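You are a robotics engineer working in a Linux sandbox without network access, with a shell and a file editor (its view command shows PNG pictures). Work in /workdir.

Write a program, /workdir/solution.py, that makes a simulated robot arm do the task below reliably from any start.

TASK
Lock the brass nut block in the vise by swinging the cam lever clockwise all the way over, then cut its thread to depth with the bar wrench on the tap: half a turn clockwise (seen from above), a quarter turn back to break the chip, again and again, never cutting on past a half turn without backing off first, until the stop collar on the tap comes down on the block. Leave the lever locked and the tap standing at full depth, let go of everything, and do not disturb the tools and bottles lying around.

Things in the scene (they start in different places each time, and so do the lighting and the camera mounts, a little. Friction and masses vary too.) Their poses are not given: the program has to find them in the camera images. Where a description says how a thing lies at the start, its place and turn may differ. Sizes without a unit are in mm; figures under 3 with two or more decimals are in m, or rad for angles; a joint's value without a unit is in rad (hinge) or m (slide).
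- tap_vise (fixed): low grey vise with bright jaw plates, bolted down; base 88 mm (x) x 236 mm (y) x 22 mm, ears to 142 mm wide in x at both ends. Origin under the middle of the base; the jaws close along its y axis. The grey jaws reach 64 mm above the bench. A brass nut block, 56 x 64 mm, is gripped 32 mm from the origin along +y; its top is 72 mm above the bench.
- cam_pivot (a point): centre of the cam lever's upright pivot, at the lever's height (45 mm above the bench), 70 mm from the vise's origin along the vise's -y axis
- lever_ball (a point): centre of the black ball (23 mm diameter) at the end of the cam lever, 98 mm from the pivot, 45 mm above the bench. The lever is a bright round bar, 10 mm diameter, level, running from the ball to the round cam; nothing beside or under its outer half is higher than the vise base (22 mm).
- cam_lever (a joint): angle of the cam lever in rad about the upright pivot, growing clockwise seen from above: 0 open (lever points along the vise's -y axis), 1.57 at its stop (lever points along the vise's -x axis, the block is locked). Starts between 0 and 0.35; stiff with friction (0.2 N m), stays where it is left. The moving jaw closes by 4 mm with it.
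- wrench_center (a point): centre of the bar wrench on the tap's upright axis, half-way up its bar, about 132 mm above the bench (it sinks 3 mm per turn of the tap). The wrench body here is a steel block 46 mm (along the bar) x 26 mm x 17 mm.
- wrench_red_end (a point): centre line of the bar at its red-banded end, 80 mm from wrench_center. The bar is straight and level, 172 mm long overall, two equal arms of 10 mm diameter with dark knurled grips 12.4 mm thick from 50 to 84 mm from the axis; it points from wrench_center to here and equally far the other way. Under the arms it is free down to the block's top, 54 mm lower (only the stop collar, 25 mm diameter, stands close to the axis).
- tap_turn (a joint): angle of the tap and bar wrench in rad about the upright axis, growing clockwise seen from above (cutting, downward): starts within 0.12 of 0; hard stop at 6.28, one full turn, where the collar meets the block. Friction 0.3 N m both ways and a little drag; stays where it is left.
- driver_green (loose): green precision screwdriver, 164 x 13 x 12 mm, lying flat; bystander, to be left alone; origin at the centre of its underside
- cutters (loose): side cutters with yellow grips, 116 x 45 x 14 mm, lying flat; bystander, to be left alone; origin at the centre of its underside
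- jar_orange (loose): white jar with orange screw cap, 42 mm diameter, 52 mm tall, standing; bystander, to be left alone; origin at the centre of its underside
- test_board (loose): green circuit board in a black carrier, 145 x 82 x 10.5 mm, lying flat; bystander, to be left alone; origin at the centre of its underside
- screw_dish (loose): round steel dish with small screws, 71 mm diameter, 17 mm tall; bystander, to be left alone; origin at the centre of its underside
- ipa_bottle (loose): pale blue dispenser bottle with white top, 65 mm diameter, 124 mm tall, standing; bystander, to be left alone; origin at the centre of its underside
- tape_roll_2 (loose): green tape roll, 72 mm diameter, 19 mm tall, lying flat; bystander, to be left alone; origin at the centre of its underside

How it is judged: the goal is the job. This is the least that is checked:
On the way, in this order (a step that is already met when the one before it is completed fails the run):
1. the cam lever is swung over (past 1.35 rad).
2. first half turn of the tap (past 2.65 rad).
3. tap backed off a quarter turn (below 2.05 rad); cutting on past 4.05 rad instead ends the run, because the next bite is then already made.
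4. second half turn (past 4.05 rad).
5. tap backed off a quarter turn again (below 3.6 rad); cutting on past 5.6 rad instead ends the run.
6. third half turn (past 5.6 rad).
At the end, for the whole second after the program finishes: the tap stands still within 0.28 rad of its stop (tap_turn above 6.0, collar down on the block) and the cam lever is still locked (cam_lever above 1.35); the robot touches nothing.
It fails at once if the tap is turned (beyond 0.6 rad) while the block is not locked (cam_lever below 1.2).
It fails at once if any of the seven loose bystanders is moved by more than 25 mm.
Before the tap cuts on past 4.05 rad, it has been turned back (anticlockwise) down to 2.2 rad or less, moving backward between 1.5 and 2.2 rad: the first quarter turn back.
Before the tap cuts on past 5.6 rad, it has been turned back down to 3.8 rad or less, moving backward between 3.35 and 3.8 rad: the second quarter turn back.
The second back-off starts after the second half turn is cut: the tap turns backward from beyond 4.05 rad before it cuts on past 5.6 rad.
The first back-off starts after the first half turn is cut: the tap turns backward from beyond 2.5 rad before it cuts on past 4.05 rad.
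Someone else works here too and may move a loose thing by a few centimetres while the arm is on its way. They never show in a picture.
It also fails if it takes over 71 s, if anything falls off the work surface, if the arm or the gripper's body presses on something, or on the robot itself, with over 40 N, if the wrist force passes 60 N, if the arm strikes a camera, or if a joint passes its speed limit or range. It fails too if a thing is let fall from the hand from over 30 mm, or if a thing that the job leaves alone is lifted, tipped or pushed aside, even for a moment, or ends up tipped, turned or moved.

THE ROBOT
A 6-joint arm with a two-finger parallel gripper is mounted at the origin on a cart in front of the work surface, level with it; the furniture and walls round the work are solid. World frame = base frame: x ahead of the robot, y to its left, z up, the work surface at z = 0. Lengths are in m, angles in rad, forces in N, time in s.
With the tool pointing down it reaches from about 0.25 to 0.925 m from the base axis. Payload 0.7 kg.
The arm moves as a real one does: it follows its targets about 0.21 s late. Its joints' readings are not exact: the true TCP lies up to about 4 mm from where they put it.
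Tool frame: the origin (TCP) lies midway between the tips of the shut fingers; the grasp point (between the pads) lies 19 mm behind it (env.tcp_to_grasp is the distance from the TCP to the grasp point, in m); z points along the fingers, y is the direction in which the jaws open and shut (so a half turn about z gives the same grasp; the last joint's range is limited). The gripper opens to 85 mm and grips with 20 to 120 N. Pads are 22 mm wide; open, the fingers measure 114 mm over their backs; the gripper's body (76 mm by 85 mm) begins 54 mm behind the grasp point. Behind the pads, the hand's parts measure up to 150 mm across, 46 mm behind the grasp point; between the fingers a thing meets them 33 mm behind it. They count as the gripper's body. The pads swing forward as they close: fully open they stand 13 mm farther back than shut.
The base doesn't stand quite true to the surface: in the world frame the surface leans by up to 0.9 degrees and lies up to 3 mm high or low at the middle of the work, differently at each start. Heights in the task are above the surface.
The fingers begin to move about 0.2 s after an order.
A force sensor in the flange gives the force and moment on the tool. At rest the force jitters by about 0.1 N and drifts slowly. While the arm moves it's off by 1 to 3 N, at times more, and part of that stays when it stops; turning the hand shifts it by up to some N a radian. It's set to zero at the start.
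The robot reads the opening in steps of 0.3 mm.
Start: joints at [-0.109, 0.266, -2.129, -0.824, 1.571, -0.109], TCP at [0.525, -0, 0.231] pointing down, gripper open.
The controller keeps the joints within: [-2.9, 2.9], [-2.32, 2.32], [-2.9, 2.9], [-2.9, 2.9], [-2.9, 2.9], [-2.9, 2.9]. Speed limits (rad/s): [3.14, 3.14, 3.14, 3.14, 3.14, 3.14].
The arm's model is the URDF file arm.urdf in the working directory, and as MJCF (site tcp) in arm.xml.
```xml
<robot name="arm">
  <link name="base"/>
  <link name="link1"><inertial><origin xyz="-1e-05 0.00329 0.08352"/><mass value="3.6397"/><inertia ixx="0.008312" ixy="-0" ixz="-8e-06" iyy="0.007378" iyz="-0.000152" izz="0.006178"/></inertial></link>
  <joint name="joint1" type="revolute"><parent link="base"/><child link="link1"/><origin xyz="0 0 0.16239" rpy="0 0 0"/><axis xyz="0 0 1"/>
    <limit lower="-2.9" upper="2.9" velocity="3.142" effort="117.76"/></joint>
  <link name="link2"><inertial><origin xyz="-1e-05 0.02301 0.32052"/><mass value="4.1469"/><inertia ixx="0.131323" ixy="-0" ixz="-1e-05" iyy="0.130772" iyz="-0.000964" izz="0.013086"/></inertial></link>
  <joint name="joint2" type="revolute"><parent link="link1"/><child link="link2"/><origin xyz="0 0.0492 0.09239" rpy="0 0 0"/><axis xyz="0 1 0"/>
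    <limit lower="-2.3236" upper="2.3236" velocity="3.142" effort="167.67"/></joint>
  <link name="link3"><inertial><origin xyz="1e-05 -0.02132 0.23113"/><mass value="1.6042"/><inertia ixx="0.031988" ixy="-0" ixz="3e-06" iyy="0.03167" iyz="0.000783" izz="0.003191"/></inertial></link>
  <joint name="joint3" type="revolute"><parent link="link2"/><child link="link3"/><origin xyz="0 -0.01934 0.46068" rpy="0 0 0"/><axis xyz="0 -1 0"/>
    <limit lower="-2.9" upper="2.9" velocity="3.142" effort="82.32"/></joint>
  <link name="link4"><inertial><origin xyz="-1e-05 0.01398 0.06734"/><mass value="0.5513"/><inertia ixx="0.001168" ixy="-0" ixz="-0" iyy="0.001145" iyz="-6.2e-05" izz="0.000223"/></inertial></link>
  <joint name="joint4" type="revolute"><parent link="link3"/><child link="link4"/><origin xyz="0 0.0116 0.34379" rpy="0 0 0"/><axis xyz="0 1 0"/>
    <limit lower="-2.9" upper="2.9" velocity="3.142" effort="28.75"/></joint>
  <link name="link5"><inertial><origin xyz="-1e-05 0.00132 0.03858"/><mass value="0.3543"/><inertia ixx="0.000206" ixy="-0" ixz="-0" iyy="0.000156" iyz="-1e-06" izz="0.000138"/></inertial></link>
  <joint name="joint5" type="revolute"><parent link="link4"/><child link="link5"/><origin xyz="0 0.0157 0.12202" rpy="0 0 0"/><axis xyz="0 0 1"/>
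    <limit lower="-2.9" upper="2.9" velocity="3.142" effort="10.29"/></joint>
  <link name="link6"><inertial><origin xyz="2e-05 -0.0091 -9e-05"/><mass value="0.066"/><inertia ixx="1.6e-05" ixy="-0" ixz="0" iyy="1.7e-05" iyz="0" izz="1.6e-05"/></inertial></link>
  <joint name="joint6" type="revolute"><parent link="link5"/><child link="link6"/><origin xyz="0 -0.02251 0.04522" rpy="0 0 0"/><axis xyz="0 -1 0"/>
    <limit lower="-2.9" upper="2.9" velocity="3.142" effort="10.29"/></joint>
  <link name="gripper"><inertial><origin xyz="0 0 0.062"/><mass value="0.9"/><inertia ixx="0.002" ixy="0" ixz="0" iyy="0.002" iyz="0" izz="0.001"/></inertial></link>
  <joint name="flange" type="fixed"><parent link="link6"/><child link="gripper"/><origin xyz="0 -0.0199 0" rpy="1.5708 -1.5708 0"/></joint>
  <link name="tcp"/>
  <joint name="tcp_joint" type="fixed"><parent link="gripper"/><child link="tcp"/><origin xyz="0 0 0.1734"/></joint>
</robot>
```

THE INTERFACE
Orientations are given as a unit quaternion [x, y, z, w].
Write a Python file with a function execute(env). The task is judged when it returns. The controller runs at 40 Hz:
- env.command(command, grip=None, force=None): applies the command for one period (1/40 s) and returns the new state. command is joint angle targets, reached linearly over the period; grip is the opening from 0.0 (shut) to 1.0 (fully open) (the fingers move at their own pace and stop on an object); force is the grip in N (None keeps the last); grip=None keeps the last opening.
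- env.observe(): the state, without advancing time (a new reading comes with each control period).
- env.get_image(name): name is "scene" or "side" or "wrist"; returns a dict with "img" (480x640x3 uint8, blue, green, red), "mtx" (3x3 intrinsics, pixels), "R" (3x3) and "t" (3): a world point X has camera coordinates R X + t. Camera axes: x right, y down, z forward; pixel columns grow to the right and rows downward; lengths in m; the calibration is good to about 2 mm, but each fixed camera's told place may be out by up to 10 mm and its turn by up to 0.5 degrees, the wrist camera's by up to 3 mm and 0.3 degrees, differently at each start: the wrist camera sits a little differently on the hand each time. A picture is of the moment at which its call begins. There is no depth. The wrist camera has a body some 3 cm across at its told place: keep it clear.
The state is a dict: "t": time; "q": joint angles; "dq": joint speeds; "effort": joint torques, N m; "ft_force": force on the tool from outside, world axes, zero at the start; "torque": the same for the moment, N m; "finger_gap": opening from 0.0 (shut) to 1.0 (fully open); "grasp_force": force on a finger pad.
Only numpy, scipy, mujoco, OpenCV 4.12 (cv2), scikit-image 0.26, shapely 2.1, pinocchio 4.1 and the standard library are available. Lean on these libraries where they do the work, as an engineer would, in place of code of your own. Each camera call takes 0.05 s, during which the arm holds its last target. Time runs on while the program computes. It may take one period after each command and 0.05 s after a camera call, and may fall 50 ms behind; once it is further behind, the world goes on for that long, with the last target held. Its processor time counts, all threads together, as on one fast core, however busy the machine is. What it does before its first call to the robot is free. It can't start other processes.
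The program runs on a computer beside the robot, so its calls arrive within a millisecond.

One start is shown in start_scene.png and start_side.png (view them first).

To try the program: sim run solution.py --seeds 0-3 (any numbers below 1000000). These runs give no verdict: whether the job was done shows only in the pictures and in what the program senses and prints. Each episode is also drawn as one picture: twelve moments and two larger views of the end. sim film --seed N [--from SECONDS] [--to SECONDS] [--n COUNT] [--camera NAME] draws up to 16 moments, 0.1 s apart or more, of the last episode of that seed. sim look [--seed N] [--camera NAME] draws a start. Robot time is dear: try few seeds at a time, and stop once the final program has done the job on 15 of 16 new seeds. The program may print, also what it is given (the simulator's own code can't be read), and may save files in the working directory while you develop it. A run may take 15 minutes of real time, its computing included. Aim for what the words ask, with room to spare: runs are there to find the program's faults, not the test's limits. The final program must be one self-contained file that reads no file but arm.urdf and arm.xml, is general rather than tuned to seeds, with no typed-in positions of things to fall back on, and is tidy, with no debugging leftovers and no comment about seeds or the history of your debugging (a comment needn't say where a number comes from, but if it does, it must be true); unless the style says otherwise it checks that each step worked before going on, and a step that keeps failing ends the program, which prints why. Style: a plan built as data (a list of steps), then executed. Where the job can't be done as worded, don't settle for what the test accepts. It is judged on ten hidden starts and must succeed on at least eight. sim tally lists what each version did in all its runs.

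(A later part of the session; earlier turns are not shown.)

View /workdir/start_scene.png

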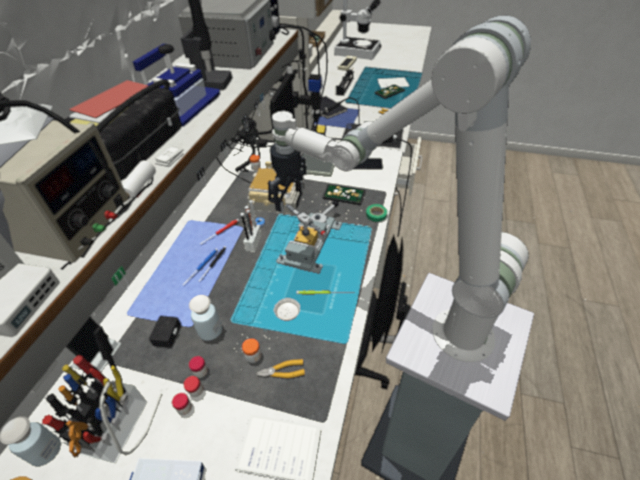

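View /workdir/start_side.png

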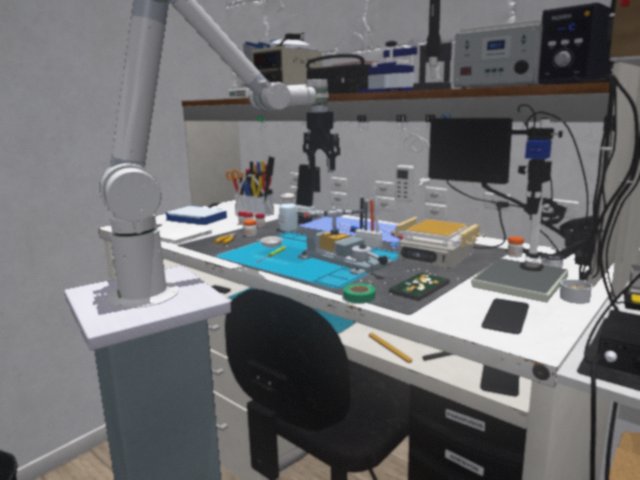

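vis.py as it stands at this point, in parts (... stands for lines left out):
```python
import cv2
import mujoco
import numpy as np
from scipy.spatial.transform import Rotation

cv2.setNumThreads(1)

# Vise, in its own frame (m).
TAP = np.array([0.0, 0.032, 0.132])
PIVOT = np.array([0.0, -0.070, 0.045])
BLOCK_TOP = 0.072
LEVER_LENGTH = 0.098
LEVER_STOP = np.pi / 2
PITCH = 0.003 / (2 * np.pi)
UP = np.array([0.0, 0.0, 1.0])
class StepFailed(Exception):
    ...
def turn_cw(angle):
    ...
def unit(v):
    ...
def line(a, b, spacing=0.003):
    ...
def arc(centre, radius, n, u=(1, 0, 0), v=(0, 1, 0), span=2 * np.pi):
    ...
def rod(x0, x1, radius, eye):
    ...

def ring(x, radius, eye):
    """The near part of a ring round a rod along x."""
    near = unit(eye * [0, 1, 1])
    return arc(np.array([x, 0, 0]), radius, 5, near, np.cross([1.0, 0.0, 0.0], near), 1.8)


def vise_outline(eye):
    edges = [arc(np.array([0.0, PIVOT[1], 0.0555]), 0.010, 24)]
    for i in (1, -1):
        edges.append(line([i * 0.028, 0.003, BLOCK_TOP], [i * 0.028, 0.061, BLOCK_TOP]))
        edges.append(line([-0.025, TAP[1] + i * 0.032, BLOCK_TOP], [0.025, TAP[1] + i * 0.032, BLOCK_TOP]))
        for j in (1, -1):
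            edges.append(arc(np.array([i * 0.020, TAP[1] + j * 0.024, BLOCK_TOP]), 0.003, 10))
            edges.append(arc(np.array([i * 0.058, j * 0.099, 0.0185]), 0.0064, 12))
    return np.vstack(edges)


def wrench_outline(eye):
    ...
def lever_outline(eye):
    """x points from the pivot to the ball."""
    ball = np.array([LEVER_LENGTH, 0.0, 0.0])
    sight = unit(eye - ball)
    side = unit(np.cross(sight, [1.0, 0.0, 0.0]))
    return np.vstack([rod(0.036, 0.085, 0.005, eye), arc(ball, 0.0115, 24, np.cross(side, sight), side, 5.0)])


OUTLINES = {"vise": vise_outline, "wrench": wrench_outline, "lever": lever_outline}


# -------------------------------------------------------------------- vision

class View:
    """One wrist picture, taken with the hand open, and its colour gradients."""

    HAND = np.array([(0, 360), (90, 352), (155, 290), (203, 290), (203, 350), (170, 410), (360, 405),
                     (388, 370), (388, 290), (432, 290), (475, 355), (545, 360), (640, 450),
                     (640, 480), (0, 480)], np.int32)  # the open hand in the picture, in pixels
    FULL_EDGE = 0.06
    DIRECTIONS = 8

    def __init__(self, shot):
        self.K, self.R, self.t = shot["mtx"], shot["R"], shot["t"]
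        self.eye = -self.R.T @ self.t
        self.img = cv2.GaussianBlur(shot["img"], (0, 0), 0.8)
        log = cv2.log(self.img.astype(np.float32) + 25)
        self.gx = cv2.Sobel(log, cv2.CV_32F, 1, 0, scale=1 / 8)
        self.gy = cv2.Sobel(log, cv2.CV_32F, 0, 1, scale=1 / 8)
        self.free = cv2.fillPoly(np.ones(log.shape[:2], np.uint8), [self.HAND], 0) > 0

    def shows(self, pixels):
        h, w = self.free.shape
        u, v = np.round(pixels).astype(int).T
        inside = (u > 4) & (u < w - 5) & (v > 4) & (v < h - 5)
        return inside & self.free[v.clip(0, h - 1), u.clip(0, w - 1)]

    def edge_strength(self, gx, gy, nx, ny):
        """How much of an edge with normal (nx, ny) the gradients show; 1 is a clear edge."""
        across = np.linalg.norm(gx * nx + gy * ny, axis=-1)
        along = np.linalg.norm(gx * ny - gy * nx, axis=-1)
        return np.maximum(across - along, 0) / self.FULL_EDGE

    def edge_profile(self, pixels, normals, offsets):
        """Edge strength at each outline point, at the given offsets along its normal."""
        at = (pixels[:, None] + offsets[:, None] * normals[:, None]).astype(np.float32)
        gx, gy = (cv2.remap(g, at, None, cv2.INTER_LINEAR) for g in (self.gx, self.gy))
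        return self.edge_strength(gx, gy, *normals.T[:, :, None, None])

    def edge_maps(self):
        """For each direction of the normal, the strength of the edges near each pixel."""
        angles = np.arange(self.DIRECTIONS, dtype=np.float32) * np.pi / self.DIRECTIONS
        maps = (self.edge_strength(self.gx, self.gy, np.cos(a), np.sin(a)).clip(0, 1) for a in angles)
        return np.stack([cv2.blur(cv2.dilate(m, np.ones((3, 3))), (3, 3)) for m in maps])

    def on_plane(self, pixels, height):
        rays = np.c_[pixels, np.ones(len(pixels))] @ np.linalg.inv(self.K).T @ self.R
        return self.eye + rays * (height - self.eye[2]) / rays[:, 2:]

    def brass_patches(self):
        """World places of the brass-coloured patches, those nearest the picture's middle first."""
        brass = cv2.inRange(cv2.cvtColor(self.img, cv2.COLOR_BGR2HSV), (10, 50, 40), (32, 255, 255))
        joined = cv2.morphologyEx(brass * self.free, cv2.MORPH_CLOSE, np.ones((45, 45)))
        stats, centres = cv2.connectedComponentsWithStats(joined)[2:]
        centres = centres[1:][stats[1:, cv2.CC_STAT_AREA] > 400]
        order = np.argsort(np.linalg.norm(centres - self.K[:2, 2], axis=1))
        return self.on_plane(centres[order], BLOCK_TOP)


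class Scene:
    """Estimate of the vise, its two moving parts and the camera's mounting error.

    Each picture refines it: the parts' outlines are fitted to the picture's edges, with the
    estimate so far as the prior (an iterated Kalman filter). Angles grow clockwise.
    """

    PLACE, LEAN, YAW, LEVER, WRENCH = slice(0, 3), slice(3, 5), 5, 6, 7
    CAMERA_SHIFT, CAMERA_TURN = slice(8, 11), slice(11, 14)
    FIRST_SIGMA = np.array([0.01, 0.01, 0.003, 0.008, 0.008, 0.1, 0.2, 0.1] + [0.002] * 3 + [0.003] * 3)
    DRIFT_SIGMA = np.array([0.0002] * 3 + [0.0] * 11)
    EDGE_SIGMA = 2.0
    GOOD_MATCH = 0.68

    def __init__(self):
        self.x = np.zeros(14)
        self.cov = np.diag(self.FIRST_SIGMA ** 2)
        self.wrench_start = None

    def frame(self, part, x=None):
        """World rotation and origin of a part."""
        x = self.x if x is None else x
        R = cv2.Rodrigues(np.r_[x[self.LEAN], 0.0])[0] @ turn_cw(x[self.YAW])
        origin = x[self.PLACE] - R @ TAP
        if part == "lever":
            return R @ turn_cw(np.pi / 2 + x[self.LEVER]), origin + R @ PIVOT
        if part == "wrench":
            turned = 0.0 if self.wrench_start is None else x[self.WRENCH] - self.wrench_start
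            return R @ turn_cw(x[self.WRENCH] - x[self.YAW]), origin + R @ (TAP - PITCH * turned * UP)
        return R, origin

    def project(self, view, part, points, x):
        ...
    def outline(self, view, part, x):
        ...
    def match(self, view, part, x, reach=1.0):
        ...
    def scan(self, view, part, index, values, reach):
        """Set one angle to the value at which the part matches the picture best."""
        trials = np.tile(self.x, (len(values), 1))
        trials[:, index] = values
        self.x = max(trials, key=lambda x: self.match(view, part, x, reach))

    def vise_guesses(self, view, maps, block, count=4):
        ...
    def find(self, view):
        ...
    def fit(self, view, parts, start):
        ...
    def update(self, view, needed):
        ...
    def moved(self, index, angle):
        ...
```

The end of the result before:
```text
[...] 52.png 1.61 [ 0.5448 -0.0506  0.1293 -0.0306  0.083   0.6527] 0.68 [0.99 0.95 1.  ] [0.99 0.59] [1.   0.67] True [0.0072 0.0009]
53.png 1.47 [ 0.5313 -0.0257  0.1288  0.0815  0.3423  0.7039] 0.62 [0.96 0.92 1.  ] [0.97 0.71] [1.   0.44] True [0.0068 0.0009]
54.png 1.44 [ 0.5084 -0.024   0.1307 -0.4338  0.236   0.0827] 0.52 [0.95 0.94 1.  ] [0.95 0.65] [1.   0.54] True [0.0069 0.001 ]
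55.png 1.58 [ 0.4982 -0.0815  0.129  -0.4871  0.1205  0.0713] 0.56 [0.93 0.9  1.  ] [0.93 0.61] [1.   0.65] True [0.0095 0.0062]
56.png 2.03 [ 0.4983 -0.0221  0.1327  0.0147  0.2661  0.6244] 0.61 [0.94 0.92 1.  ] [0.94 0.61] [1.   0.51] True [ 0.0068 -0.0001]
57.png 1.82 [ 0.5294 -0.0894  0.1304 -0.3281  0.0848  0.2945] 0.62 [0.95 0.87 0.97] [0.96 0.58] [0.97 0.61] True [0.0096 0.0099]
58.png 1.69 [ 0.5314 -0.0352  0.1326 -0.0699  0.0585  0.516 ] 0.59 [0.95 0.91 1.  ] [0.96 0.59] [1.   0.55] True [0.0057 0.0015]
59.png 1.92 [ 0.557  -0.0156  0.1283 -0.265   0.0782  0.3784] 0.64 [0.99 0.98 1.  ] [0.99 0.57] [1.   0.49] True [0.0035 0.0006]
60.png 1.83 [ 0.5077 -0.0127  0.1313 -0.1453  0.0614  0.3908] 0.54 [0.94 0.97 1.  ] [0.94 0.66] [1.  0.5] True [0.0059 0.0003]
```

```bash
cd /workdir; cat > motion.py <<'E'


# ------------------------------------------------------------------------ arm

class Arm:
    """Moves the downward-pointing hand. Its pose is a TCP position and a clockwise angle."""

    DT = 1 / 40
    MAX_GAP = 0.085
    WRIST_LIMIT = 2.84

    def __init__(self, env):
        self.env = env
        self.model = mujoco.MjModel.from_xml_path("arm.xml")
        self.data = mujoco.MjData(self.model)
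        self.state = env.observe()
        self.q = np.array(self.state["q"], float)
        self.lean = np.eye(3)
        self.position, self.angle = self.measured()
        self.tare()

    def forward(self, q):
        self.data.qpos[:] = q
        mujoco.mj_kinematics(self.model, self.data)
        site = self.data.site("tcp")
        return site.xpos.copy(), site.xmat.reshape(3, 3).copy()

    def inverse(self, position, angle):
        """Joint angles for a pose; the last joint follows the angle without wrapping."""
        goal = self.lean @ turn_cw(angle) @ np.diag([1.0, -1.0, -1.0])
        q, J = self.q.copy(), np.zeros((6, 6))
        q[5] = q[0] + angle
        for _ in range(40):
            p, R = self.forward(q)
            error = np.r_[position - p, Rotation.from_matrix(goal @ R.T).as_rotvec()]
            if np.abs(error).max() < 1e-6:
                return q
            mujoco.mj_comPos(self.model, self.data)
            mujoco.mj_jacSite(self.model, self.data, J[:3], J[3:], self.model.site("tcp").id)
            step = np.linalg.solve(J, error)
            q += step / max(1.0, np.abs(step).max() / 0.3)
        raise StepFailed(f"{position.round(3)} is out of reach")

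    def measured(self):
        q = self.state["q"]
        position, R = self.forward(q)
        rough = q[5] - q[0]
        heading = turn_cw(-rough) @ self.lean.T @ R[:, 0]
        return position, rough - np.arctan2(heading[1], heading[0])

    def lowest_angle(self, position, angle):
        """Of the angles that give the same grasp, the one that leaves most room to turn clockwise."""
        wrist = self.inverse(position, angle)[5]
        return angle - np.pi * np.floor((wrist + self.WRIST_LIMIT) / np.pi)

    @property
    def gap(self):
        return self.state["finger_gap"] * self.MAX_GAP

    @property
    def force(self):
        return self.state["ft_force"] - self.force_zero

    @property
    def twist(self):
        """Clockwise moment that the hand applies."""
        return self.state["torque"][2] - self.twist_zero

    def tare(self):
        self.force_zero, self.twist_zero = np.array(self.state["ft_force"]), self.state["torque"][2]

    def step(self, position, angle, gap=None, force=None):
        q = self.inverse(position, angle)
        if np.abs(q[5]) > self.WRIST_LIMIT + 0.04:
            raise StepFailed("the wrist would pass its limit")
        self.q, self.position, self.angle = q, np.array(position), angle
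        self.state = self.env.command(q, None if gap is None else gap / self.MAX_GAP, force)

    def hold(self, seconds, gap=None):
        for _ in range(round(seconds / self.DT)):
            self.step(self.position, self.angle, gap)

    def watch(self):
        """Stop where the hand is if it has run into something."""
        if np.linalg.norm(self.force) > 15:
            self.step(*self.measured())
            raise StepFailed("the hand ran into something")

    def move(self, position, angle, gap=None, speed=0.25, settle=True):
        """Straight move through free space."""
        p0, a0 = self.position, self.angle
        seconds = 0.25 + 1.5 * max(np.linalg.norm(position - p0) / speed, abs(angle - a0) / 2.6)
        self.tare()
        for u in np.linspace(0, 1, int(seconds / self.DT) + 1)[1:]:
            u = u * u * (3 - 2 * u)
            self.step(p0 + u * (position - p0), a0 + u * (angle - a0), gap)
            self.watch()
        for i in range(30 if settle else 0):
            self.hold(self.DT)
            self.watch()
            if i > 8 and np.abs(self.state["dq"]).max() < 0.02:
                break

    def look(self):
        for _ in range(60):
            if self.state["finger_gap"] > 0.97:
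                return View(self.env.get_image("wrist"))
            self.hold(self.DT, self.MAX_GAP)
        raise StepFailed("the hand does not open")


def ramp(distance, speed, accel, creep_from=np.inf, creep=0.0):
    """Progress in each period along a stroke that slows to a creep from a given point on."""
    done = v = 0.0
    while done < distance:
        v = min(speed, v + accel * Arm.DT, np.sqrt(2 * accel * (distance - done)),
                np.sqrt(creep ** 2 + 2 * accel * max(creep_from - done, 0.0)))
        done = min(distance, done + v * Arm.DT)
        yield done


# ------------------------------------------------------------------------ job

class Job:
    """The steps of the plan. Each checks its own effect and can be repeated after `recover`."""

    CLEAR_HEIGHT = 0.19      # TCP height at which the hand passes over the wrench
    LEVER_RADIUS = 0.072     # where the fingers straddle the lever
    LEVER_GAP = 0.028
    LEVER_DEPTH = 0.012      # TCP below the lever's centre line
    LEVER_PRESS = 9.0        # N; friction alone takes about 3
    BODY_WIDTH = 0.026
    WRENCH_DEPTH = 0.014     # TCP below the wrench's centre
    WRENCH_GRIP = 80.0
    SEAT_TWIST = 0.75        # N m; friction alone takes about 0.3
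    START_PLAY = 0.12        # the stop lies within this of one turn from the start

    def __init__(self, env):
        self.arm = Arm(env)
        self.scene = Scene()
        self.holding = False
        self.seated = False
        self.turned = 0.0

    def recover(self):
        """Let go and rise."""
        self.release()
        arm = self.arm
        if arm.position[2] < self.CLEAR_HEIGHT:
            arm.move(np.r_[arm.position[:2], self.CLEAR_HEIGHT], arm.angle)

    def inspect(self, *parts):
        """Update the estimate from a picture, shifting the hand if the parts are not seen well."""
        arm = self.arm
        home = arm.position
        for shift in ([0, 0, 0], [-0.025, 0.02, 0.03], [0.0, -0.03, 0.03]):
            if any(shift):
                arm.move(home + shift, arm.angle)
            view = arm.look()
            if "lever" in parts:
                self.scene.scan(view, "lever", Scene.LEVER, np.arange(-0.1, 1.7, 0.03), 2)
            if self.scene.update(view, parts):
                return
        raise StepFailed(f"cannot make out the {' and the '.join(parts)}")

    def find_vise(self):
        arm = self.arm
        home = arm.position
        for shift in ([0, 0, 0], [-0.03, -0.05, 0.03], [-0.03, 0.05, 0.03]):
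            if any(shift):
                arm.move(home + shift, arm.angle)
            if self.scene.find(arm.look()):
                return
        arm.move(home, arm.angle)
        raise StepFailed("no vise with a wrench on it is in sight")

    # ---- lever

    def lever_pose(self, lever):
        """Hand pose astride the lever, with the pushing pad against it."""
        x = self.scene.x.copy()
        x[Scene.LEVER] = lever
        R, pivot = self.scene.frame("lever", x)
        lead = self.LEVER_GAP / 2 - 0.005
        return pivot + R @ [self.LEVER_RADIUS, -lead, -self.LEVER_DEPTH], x[Scene.YAW] + lever + np.pi / 2

    def lock_lever(self):
        arm, scene = self.arm, self.scene
        slack = (self.LEVER_GAP / 2 - 0.005) / self.LEVER_RADIUS
        position, angle = self.lever_pose(scene.x[Scene.LEVER] - slack)
        flip = arm.lowest_angle(position, angle) - angle
        arm.move(np.r_[position[:2], self.CLEAR_HEIGHT], angle + flip)
        self.inspect("lever")

        start = scene.x[Scene.LEVER] - slack
        position, angle = self.lever_pose(start)
        arm.move(np.r_[position[:2], 0.075], angle + flip, self.LEVER_GAP, settle=False)
        arm.move(position, angle + flip, speed=0.1)
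        arm.tare()
        pressed = False
        for done in ramp(LEVER_STOP + 0.15 - start, 1.0, 2.0, LEVER_STOP - 0.1 - start, 0.12):
            position, angle = self.lever_pose(start + done)
            arm.step(position, angle + flip)
            pressed = np.linalg.norm(arm.force) > self.LEVER_PRESS
            if pressed:
                break

        reached = arm.measured()[1] - flip - self.lever_pose(0.0)[1]
        scene.moved(Scene.LEVER, reached)
        position, angle = self.lever_pose(reached - slack)
        arm.move(position, angle + flip, watch=False)
        arm.move(np.r_[position[:2], self.CLEAR_HEIGHT], angle + flip)
        self.inspect("lever")
        self.check_locked()
        if not pressed:
            raise StepFailed("the lever's stop was not felt")

    def check_locked(self):
        lever = self.scene.x[Scene.LEVER]
        if lever < LEVER_STOP - 0.06:
            raise StepFailed(f"the lever stands at {lever:.2f} rad, short of its stop")

    # ---- wrench

    def wrench_pose(self):
        R, centre = self.scene.frame("wrench")
        position = centre - self.WRENCH_DEPTH * R[:, 2]
        return position, self.arm.lowest_angle(position, self.scene.x[Scene.WRENCH])

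    def measure_wrench(self):
        self.inspect("vise", "wrench")
        self.turned = self.scene.x[Scene.WRENCH] - self.scene.wrench_start

    def yield_to_force(self):
        """This period's shift of the hand, giving way to the force on it."""
        force = self.arm.force
        size = np.linalg.norm(force)
        if size > 40:
            raise StepFailed("the wrench pushes hard on the hand")
        return force * max(0.0, 1 - 3.0 / (size + 1e-9)) * 1.5e-4 * Arm.DT

    def grasp(self):
        arm = self.arm
        self.recover()
        position, angle = self.wrench_pose()
        arm.move(np.r_[position[:2], self.CLEAR_HEIGHT], angle)
        self.measure_wrench()
        arm.lean = self.scene.lean()
        position, angle = self.wrench_pose()
        if abs(angle - arm.angle) > 0.2 or np.linalg.norm((position - arm.position)[:2]) > 0.005:
            arm.move(np.r_[position[:2], self.CLEAR_HEIGHT], angle)
        arm.move(position, angle, self.BODY_WIDTH + 0.024, speed=0.15)
        arm.tare()
        self.holding = True
        firm = 0
        for _ in range(100):
            arm.step(arm.position + self.yield_to_force(), arm.angle, 0.0, self.WRENCH_GRIP)
            firm = firm + 1 if arm.state["grasp_force"] > self.WRENCH_GRIP / 2 else 0
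            if firm > 8:
                break
        self.check_grip()

    def check_grip(self):
        arm = self.arm
        if abs(arm.gap - self.BODY_WIDTH) > 0.004 or arm.state["grasp_force"] < self.WRENCH_GRIP / 4:
            raise StepFailed(f"the wrench is not held square (gap {arm.gap * 1000:.1f} mm)")

    def release(self):
        if self.holding:
            self.holding = False
            self.scene.moved(Scene.WRENCH, self.scene.wrench_start + self.turned)
            self.arm.step(*self.arm.measured())
            self.arm.hold(0.5, Arm.MAX_GAP)

    def stroke(self, amount):
        """Turn the held wrench, following the thread down or up, until done or the collar seats."""
        arm = self.arm
        sense, first = np.sign(amount), arm.angle
        offset = self.turned - first
        stop_zone = 2 * np.pi - self.START_PLAY - 0.08 - self.turned if sense > 0 else np.inf
        progress = list(ramp(abs(amount), 1.5, 3.0, stop_zone, 0.25))
        for done in progress + [abs(amount)] * 16:
            angle = first + sense * done
            sink = PITCH * (angle - arm.angle) * arm.lean[:, 2]
            arm.step(arm.position - sink + self.yield_to_force(), angle)
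            self.turned = offset + arm.measured()[1]
            self.check_grip()
            if sense * arm.twist > self.SEAT_TWIST:
                if done < stop_zone:
                    raise StepFailed(f"the tap jams {self.turned:.2f} rad from its start")
                self.seated = True
                return

    def turn_to(self, goal):
        """Turn the tap to `goal` rad from its start, taking a new hold whenever the wrist runs out."""
        arm = self.arm
        while not self.seated and abs(goal - self.turned) > 0.05:
            wrist = arm.q[5]
            can_shift = wrist - np.pi > 0.02 - Arm.WRIST_LIMIT
            if not self.holding or (can_shift and wrist + goal - self.turned > Arm.WRIST_LIMIT):
                self.grasp()
            wrist, before = arm.q[5], self.turned
            self.stroke(np.clip(wrist + goal - before, -Arm.WRIST_LIMIT, Arm.WRIST_LIMIT) - wrist)
            if not self.seated and abs(self.turned - before) < 0.01:
                raise StepFailed("the wrist does not turn")

    def finish(self):
        """Let go, and see that the tap is at depth and the lever still locked."""
        arm = self.arm
        self.recover()
        self.measure_wrench()
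        if not self.seated or self.turned < 2 * np.pi - self.START_PLAY - 0.05:
            raise StepFailed(f"the collar is not down after {self.turned:.2f} rad")
        self.check_locked()


# ----------------------------------------------------------------------- plan

def build_plan():
    """Steps as (name, action, arguments). Turns that come after the collar has seated do nothing."""
    plan = [("find the vise", Job.find_vise, ()), ("lock the cam lever", Job.lock_lever, ())]
    for bite in range(1, 5):
        depth = np.pi + (bite - 1) * np.pi / 2
        if bite > 1:
            plan.append((f"quarter turn back {bite - 1}", Job.turn_to, (depth - np.pi,)))
        plan.append((f"half turn {bite}", Job.turn_to, (depth,)))
    return plan + [("let go and check", Job.finish, ())]


def execute(env):
    job = Job(env)
    for name, action, arguments in build_plan():
        for attempt in range(1, 4):
            try:
                if attempt > 1:
                    job.recover()
                action(job, *arguments)
                break
            except StepFailed as reason:
                print(f"{name}, attempt {attempt}: {reason}")
        else:
            job.release()
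            print(f"Stopped: '{name}' keeps failing.")
            return
    print(f"Done: lever at {job.scene.x[Scene.LEVER]:.2f} rad, collar seated after {job.turned:.2f} rad.")
E
python3 - <<'E'
s=open('motion.py').read()
s=s.replace("speed=0.25, settle=True):","speed=0.25, settle=True, guarded=True):").replace("watch=False","guarded=False")
s=s.replace('''gap)
            self.watch()
''','''gap)
            if guarded:
                self.watch()
''').replace('''            self.hold(self.DT)
            self.watch()
''','''            self.hold(self.DT)
            if guarded:
                self.watch()
''')
open('motion.py','w').write(s)
s=open('vis.py').read()
s=s.replace('''    def frame(self, part''','''    def lean(self, x=None):
        return cv2.Rodrigues(np.r_[(self.x if x is None else x)[self.LEAN], 0.0])[0]

    def frame(self, part''').replace("cv2.Rodrigues(np.r_[x[self.LEAN], 0.0])[0] @ turn","self.lean(x) @ turn").replace("GOOD_MATCH = 0.68","GOOD_MATCH = 0.72")
s=s.replace("def vise_outline(eye):","@functools.cache\ndef vise_outline():").replace('{"vise": vise_outline,','{"vise": lambda eye: vise_outline(),').replace("import cv2\n","import functools\n\nimport cv2\n",1)
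open('vis.py','w').write(s)
E
cat > rec.py <<'E'


# ---- dev recorder
import pickle, os, traceback
_execute = execute
def execute(env):
    log=[]; shots=[]; ev=[]
    class E:
        def observe(s): return env.observe()
        def command(s,q,g=None,f=None):
            st=env.command(q,g,f); log.append((np.array(q),g,st)); return st
        def get_image(s,n):
            im=env.get_image(n); shots.append(im); return im
    up=Scene.update
    def update(self,view,needed):
        ok=up(self,view,needed); x=self.x
        print('  t=%.1f'%env.observe()['t'],'look',ok,np.round([self.match(view,p,x) for p in OUTLINES],2),(x[:3]*1e3).round(1),'lean',x[3:5].round(3),'yaw %.2f lever %.3f tap %.3f'%(x[5],x[6],x[7]-x[5]-.61))
        ev.append((len(shots)-1,x.copy(),self.wrench_start)); return ok
    Scene.update=update
    st=Job.stroke
    def stroke(self,a):
        n=len(log)
        try: st(self,a)
        finally:
            F=np.array([l[2]['ft_force'] for l in log[n:]])-self.arm.force_zero; T=np.array([l[2]['torque'][2] for l in log[n:]])
            print('  t=%.1f stroke %.2f turned %.3f q6 %.2f Fmax %.1f T med %.2f max %.2f gap %.1f seated %s'%(log[-1][2]['t'],a,self.turned,self.arm.q[5],np.linalg.norm(F,axis=1).max(),np.median(T),np.abs(T).max(),self.arm.gap*1e3,self.seated))
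    Job.stroke=stroke
    try: _execute(E())
    except Exception: traceback.print_exc()
    fn='data/run_%d.pkl'%len(os.listdir('data')); print(fn); pickle.dump((log,shots,ev),open(fn,'wb'))
E
cat vis.py motion.py > solution.py; cat solution.py rec.py > dev.py; sim run dev.py --seeds 2
```

```text
seed 2: ran (42.52 s, 1.72 s of it while the program computed)
  peaks (forces smoothed over 0.04 s; joint_speed as a share of its limit): {'wrist_N': 28.14, 'joint_speed': 0.71}
  printed:
      t=1.6 look True [0.96 0.93 0.98] [517.2 -56.3 130.3] lean [ 0.004 -0.01 ] yaw 0.05 lever 0.257 tap 0.025
      t=3.7 look True [0.97 0.   0.98] [519.1 -56.  130.7] lean [ 0.001 -0.012] yaw 0.05 lever 0.216 tap 0.025
      t=11.8 look True [0.98 0.97 0.99] [518.9 -56.6 130.5] lean [ 0.    -0.009] yaw 0.05 lever 1.572 tap 0.026
      t=13.9 look True [0.96 0.97 0.89] [520.1 -55.5 130.1] lean [ 0.002 -0.01 ] yaw 0.05 lever 1.568 tap 0.025
      t=18.8 stroke 3.14 turned 3.137 q6 0.47 Fmax 11.8 T med 0.43 max 0.48 gap 24.4 seated False
      t=20.7 stroke -1.57 turned 1.574 q6 -1.10 Fmax 19.0 T med -0.36 max 0.43 gap 24.4 seated False
      t=23.6 stroke 3.14 turned 4.707 q6 2.04 Fmax 26.9 T med 0.42 max 0.45 gap 24.4 seated False
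      t=25.5 stroke -1.57 turned 3.145 q6 0.48 Fmax 26.1 T med -0.35 max 0.41 gap 24.4 seated False
      t=29.7 look True [0.96 0.98 0.95] [520.1 -55.5 130. ] lean [ 0.003 -0.01 ] yaw 0.05 lever 1.568 tap 3.183
      t=35.2 stroke 3.12 turned 6.281 q6 0.47 Fmax 11.4 T med 0.43 max 0.59 gap 24.4 seated False
      t=37.1 stroke -1.57 turned 4.719 q6 -1.10 Fmax 17.3 T med -0.36 max 0.61 gap 24.4 seated False
      t=39.4 stroke 3.13 turned 6.302 q6 0.53 Fmax 12.1 T med 0.35 max 0.91 gap 24.4 seated True
      t=41.1 look True [1.   0.97 1.  ] [519.8 -55.  130.2] lean [ 0.002 -0.009] yaw 0.05 lever 1.569 tap 6.285
    Done: lever at 1.57 rad, collar seated after 6.26 rad.
    data/run_2.pkl
seed 2 drawn, picture: /workdir/pics/film_3_2.png
1 run
```

```bash
cd /workdir; cat > pl.py <<'E'
import pickle,sys,numpy as np,cv2
from solution import *
import mujoco
m=mujoco.MjModel.from_xml_path('arm.xml'); d=mujoco.MjData(m)
def fk(q): d.qpos[:]=q; mujoco.mj_kinematics(m,d); return d.site_xpos[0].copy()
log,shots,ev=pickle.load(open(sys.argv[1],'rb'))
t=np.array([l[2]['t'] for l in log]); G=lambda k:np.array([l[2][k] for l in log])
P=np.array([fk(q) for q in G('q')]); C=np.array([fk(l[0]) for l in log]); c=np.r_[ev[-1][1][:2],.117]
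rows=[('F',G('ft_force'),25),('Tz',G('torque')[:,2:],1),('q6',G('q')[:,5:],3),('cmd-meas mm',(C-P)*1e3,4),('meas-axis mm',(P-c)*1e3,4),('grip,gap',np.c_[G('grasp_force'),G('finger_gap')*85],100)]
W,H=1900,180; im=np.full((H*len(rows),W,3),255,np.uint8)
for i,(n,y,s) in enumerate(rows):
    for k in range(0,int(t[-1])+1,2): x=int(k/t[-1]*W); cv2.line(im,(x,i*H),(x,i*H+H),(225,)*3); cv2.putText(im,str(k),(x,i*H+H-3),0,.35,(0,0,0))
    cv2.line(im,(0,i*H+H//2),(W,i*H+H//2),(150,)*3); cv2.line(im,(0,i*H),(W,i*H),(0,0,0)); cv2.putText(im,f'{n} +-{s}',(5,i*H+15),0,.5,(0,0,0))
    for j in range(y.shape[1]): cv2.polylines(im,[np.c_[t/t[-1]*W,i*H+H/2-np.clip(y[:,j]/s,-1,1)*H/2].astype(np.int32)],False,[(0,0,255),(0,160,0),(255,0,0)][j])
cv2.imwrite('m.png',im)
E
python3 pl.py data/run_2.pkl; sim film --seed 2 --from 3.5 --to 12 --n 12 --camera wrist
```

View /workdir/m.png

View /workdir/pics/film_3_2.png

```text
picture: /workdir/pics/part_0_2.png
```

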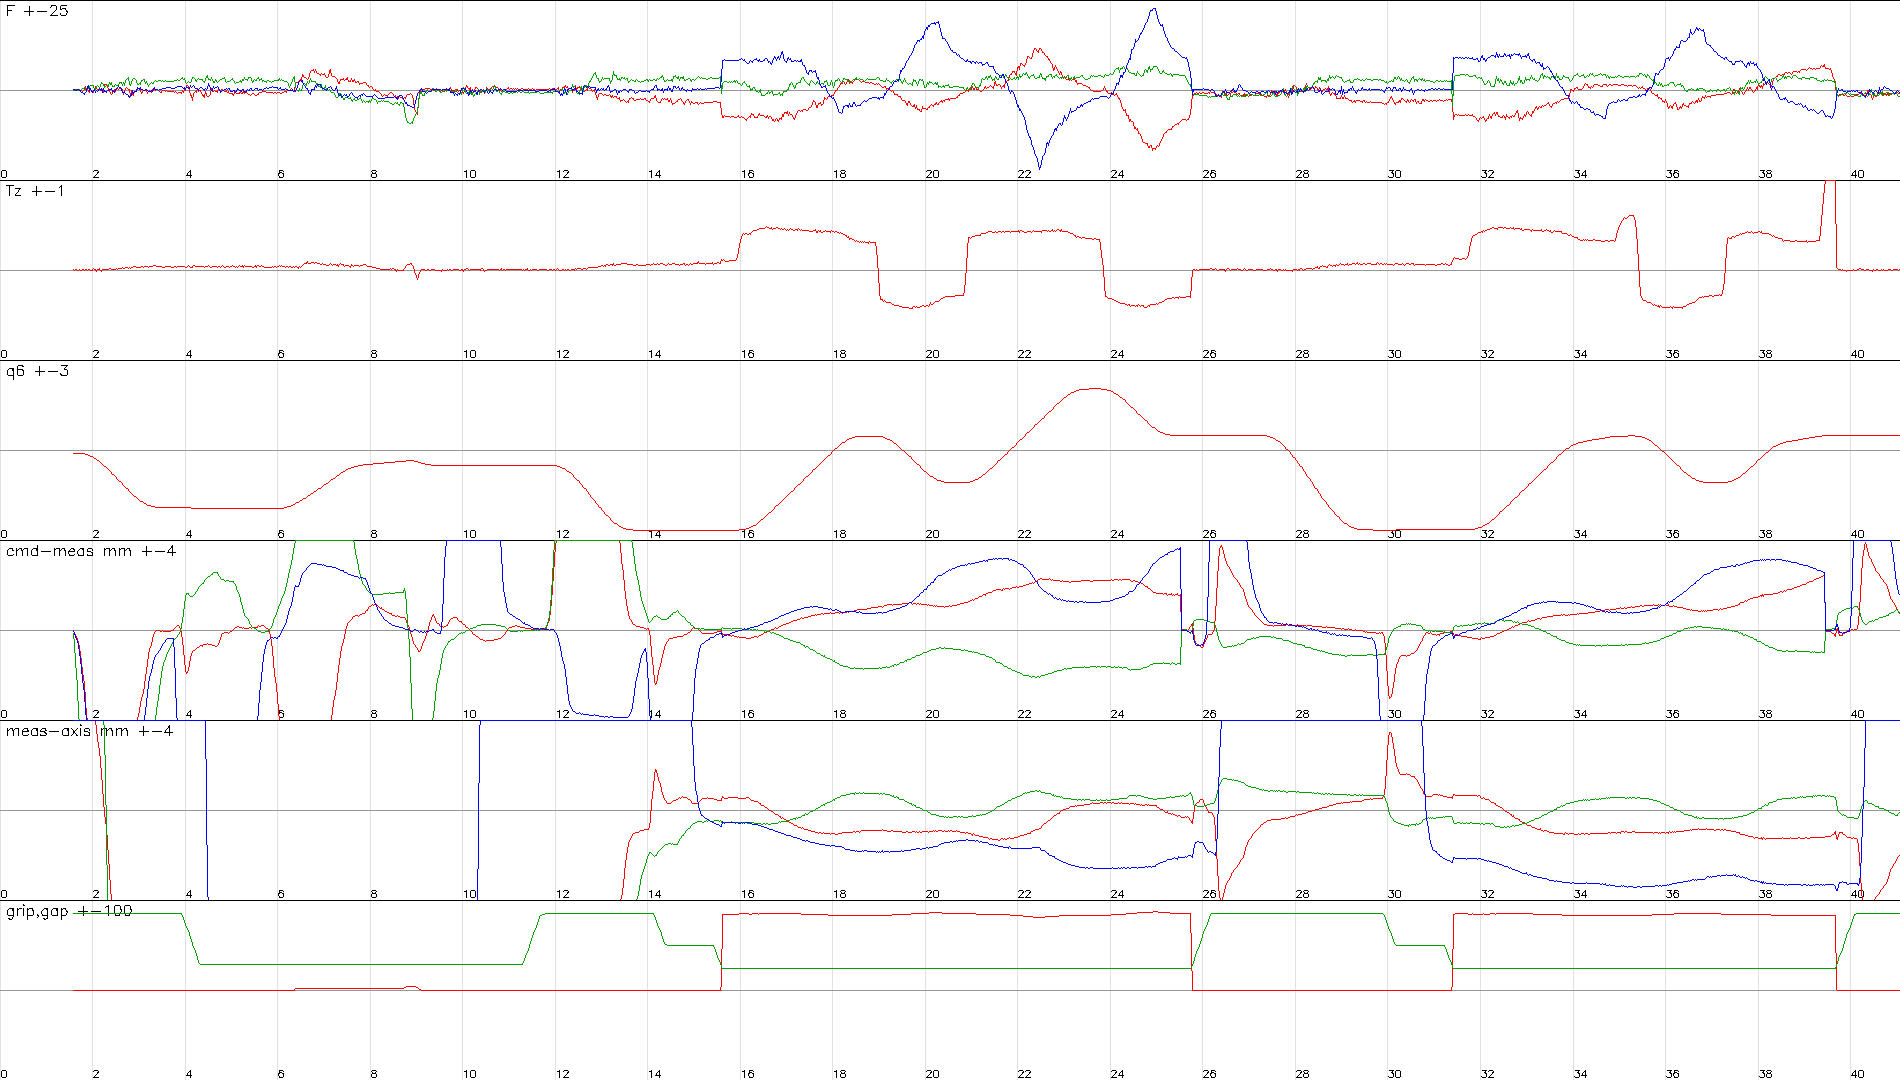

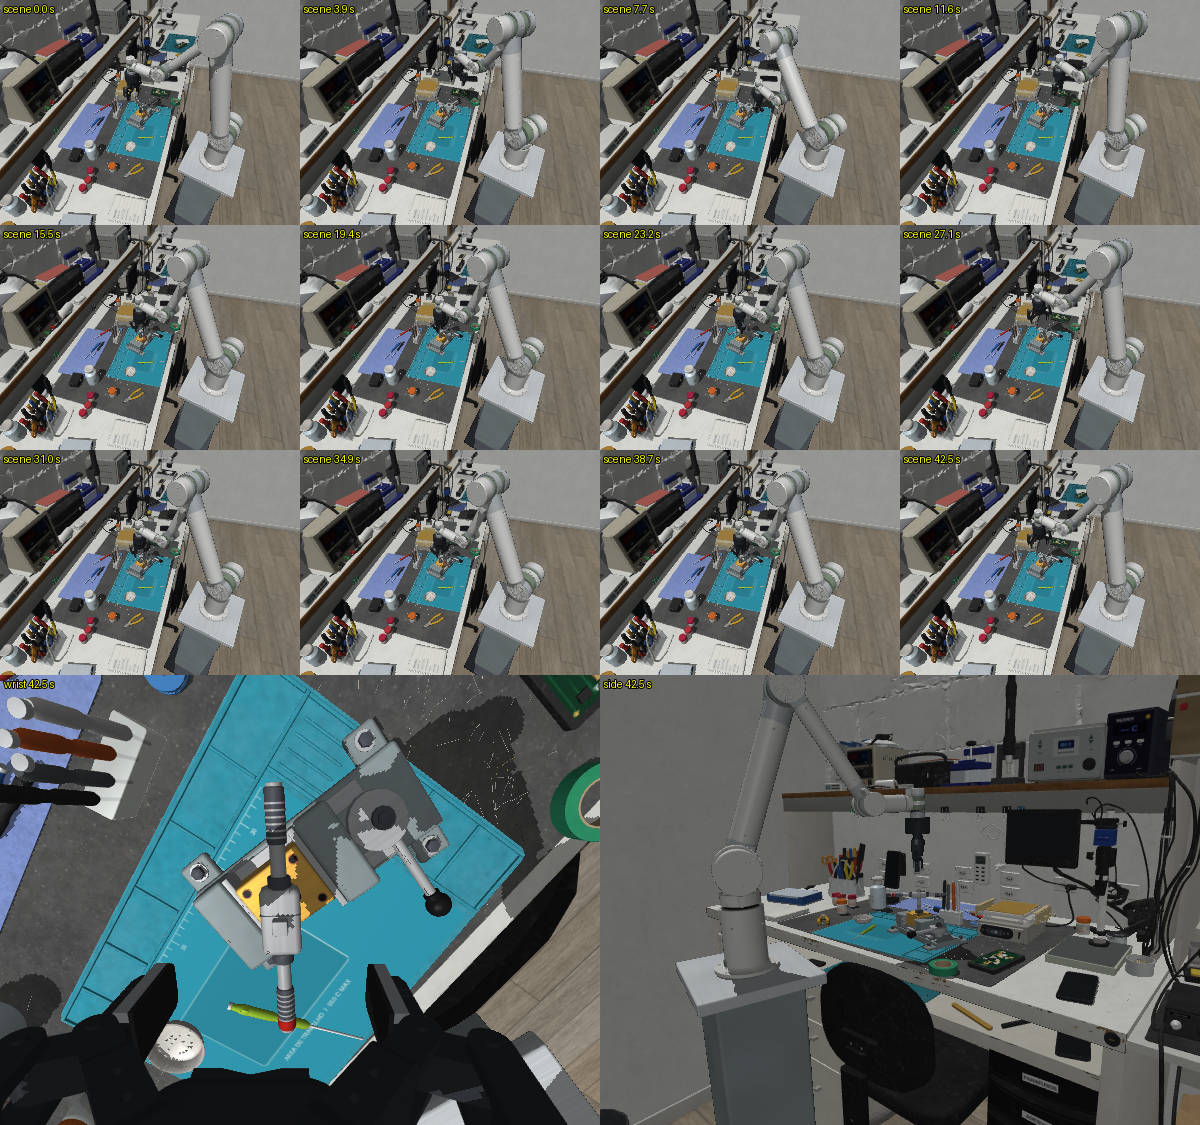

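View /workdir/pics/part_0_2.png

```bash
cd /workdir; python3 - <<'E'
s=open('vis.py').read()
s=s.replace('''        self.x = max(trials, key=lambda x: self.match(view, part, x, reach))
''','''        self.moved(index, max(trials, key=lambda x: self.match(view, part, x, reach))[index])
''')
open('vis.py','w').write(s)
s=open('motion.py').read()
s=s.replace("1.5e-4 * Arm.DT","3e-4 * Arm.DT").replace("ramp(abs(amount), 1.5, 3.0, stop_zone, 0.25)","ramp(abs(amount), 1.2, 2.5, stop_zone, 0.18)")
open('motion.py','w').write(s)
E
cat vis.py motion.py > solution.py; cat solution.py rec.py > dev.py; sim run dev.py --seeds 14;  sim run dev.py --seeds 58; python3 pl.py data/run_3.pkl
```

View /workdir/m.png

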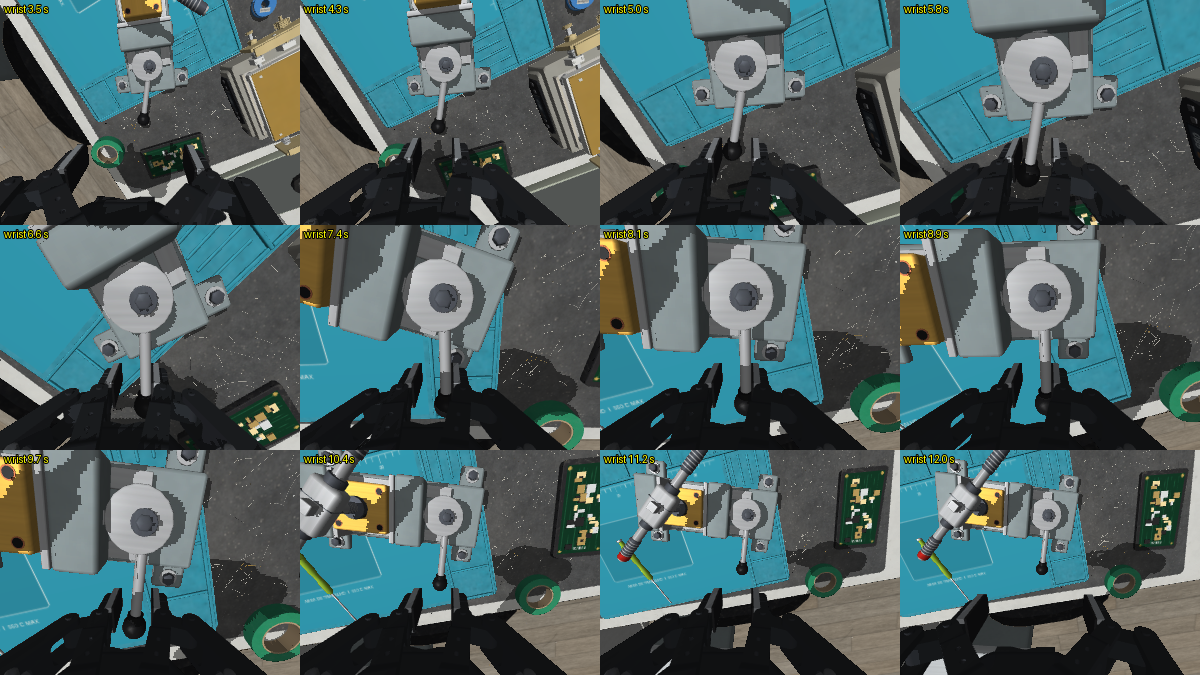

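```text
seed 14: ran (46.61 s, 1.23 s of it while the program computed)
  peaks (forces smoothed over 0.04 s; joint_speed as a share of its limit): {'wrist_N': 16.96, 'joint_speed': 0.74}
  printed:
      t=1.2 look True [0.96 0.96 0.97] [508.9 -23.6 131.6] lean [-0.006 -0.012] yaw -0.52 lever 0.203 tap 0.039
      t=3.1 look True [0.98 0.   0.95] [510.3 -23.3 131.7] lean [-0.007 -0.014] yaw -0.52 lever 0.199 tap 0.038
      t=11.1 look True [1.   0.99 0.99] [510.2 -23.5 131.4] lean [-0.009 -0.014] yaw -0.52 lever 1.570 tap 0.037
      t=12.6 look True [1.   0.95 1.  ] [510.1 -23.3 131.4] lean [-0.01  -0.014] yaw -0.52 lever 1.572 tap 0.037
      t=17.7 stroke 2.87 turned 2.863 q6 2.84 Fmax 7.1 T med 0.40 max 0.43 gap 24.4 seated False
      t=21.9 look True [0.96 0.94 1.  ] [510.  -23.3 131.2] lean [-0.01  -0.014] yaw -0.52 lever 1.573 tap 2.894
      t=24.8 stroke 0.29 turned 3.138 q6 -0.03 Fmax 7.5 T med 0.30 max 0.35 gap 24.4 seated False
      t=27.0 stroke -1.57 turned 1.577 q6 -1.59 Fmax 8.1 T med -0.37 max 0.41 gap 24.4 seated False
      t=30.4 stroke 3.13 turned 4.711 q6 1.54 Fmax 15.9 T med 0.40 max 0.42 gap 24.4 seated False
      t=32.5 stroke -1.57 turned 3.146 q6 -0.03 Fmax 10.8 T med -0.36 max 0.40 gap 24.4 seated False
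      t=35.8 stroke 2.87 turned 6.007 q6 2.84 Fmax 17.6 T med 0.40 max 0.43 gap 24.4 seated False
      t=39.9 look True [0.96 0.93 1.  ] [510.  -23.3 131.2] lean [-0.01  -0.014] yaw -0.52 lever 1.574 tap 6.031
      t=43.5 stroke 0.29 turned 6.278 q6 -0.03 Fmax 8.6 T med 0.30 max 0.77 gap 24.4 seated True
      t=45.2 look True [1.   0.95 1.  ] [510.  -23.3 131.3] lean [-0.01  -0.014] yaw -0.52 lever 1.574 tap 6.289
    Done: lever at 1.57 rad, collar seated after 6.25 rad.
    data/run_3.pkl
seed 14 drawn, picture: /workdir/pics/film_4_14.png
1 run
seed 58: ran (58.73 s, 0.82 s of it while the program computed)
  peaks (forces smoothed over 0.04 s; joint_speed as a share of its limit): {'wrist_N': 16.33, 'joint_speed': 0.7}
  printed:
      t=0.7 look True [0.99 0.98 1.  ] [557.1 -15.5 128.3] lean [ 0.005 -0.   ] yaw -0.26 lever 0.078 tap 0.033
      t=2.6 look True [1.   0.88 0.99] [555.3 -16.4 128.4] lean [0.005 0.   ] yaw -0.26 lever 0.078 tap 0.034
      t=9.4 look True [0.96 0.96 0.99] [555.3 -16.4 128.2] lean [0.004 0.001] yaw -0.26 lever 1.143 tap 0.035
    lock the cam lever, attempt 1: the lever stands at 1.14 rad, short of its stop
      t=10.2 look True [0.96 0.95 1.  ] [555.3 -16.5 128.3] lean [0.003 0.001] yaw -0.26 lever 1.144 tap 0.035
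      t=17.4 look True [1.   0.98 1.  ] [555.4 -16.5 128.5] lean [0.004 0.002] yaw -0.26 lever 1.570 tap 0.035
      t=18.9 look True [1.   0.96 1.  ] [555.3 -16.1 128.3] lean [0.003 0.002] yaw -0.26 lever 1.571 tap 0.035
      t=23.8 stroke 2.59 turned 2.591 q6 2.84 Fmax 14.5 T med 0.41 max 0.54 gap 24.4 seated False
    half turn 1, attempt 1: the hand ran into something
      t=28.2 look True [0.95 0.99 1.  ] [555.2 -16.1 128.3] lean [0.003 0.002] yaw -0.27 lever 1.572 tap 2.615
      t=31.4 stroke 0.56 turned 3.137 q6 0.24 Fmax 7.9 T med 0.31 max 0.38 gap 24.4 seated False
      t=33.6 stroke -1.57 turned 1.576 q6 -1.32 Fmax 13.6 T med -0.31 max 0.41 gap 24.4 seated False
      t=37.0 stroke 3.14 turned 4.711 q6 1.82 Fmax 17.7 T med 0.39 max 0.51 gap 24.4 seated False
      t=39.1 stroke -1.57 turned 3.147 q6 0.25 Fmax 16.3 T med -0.37 max 0.45 gap 24.4 seated False
      t=42.1 stroke 2.59 turned 5.737 q6 2.84 Fmax 12.1 T med 0.41 max 0.54 gap 24.4 seated False
    half turn 3, attempt 1: the hand ran into something
      t=46.6 look True [0.95 0.97 1.  ] [555.2 -16.  128.2] lean [0.003 0.003] yaw -0.27 lever 1.572 tap 5.759
      t=50.7 stroke 0.56 turned 6.279 q6 0.24 Fmax 8.6 T med 0.30 max 0.67 gap 24.4 seated False
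      t=52.8 stroke -1.57 turned 4.718 q6 -1.32 Fmax 14.2 T med -0.31 max 0.67 gap 24.4 seated False
      t=55.7 stroke 3.14 turned 6.287 q6 0.29 Fmax 16.2 T med 0.35 max 0.84 gap 24.4 seated True
      t=57.4 look True [1.   0.95 1.  ] [555.2 -16.  128.3] lean [0.003 0.003] yaw -0.27 lever 1.573 tap 6.286
    Done: lever at 1.57 rad, collar seated after 6.25 rad.
    data/run_4.pkl
seed 58 drawn, picture: /workdir/pics/film_5_58.png
1 run
```

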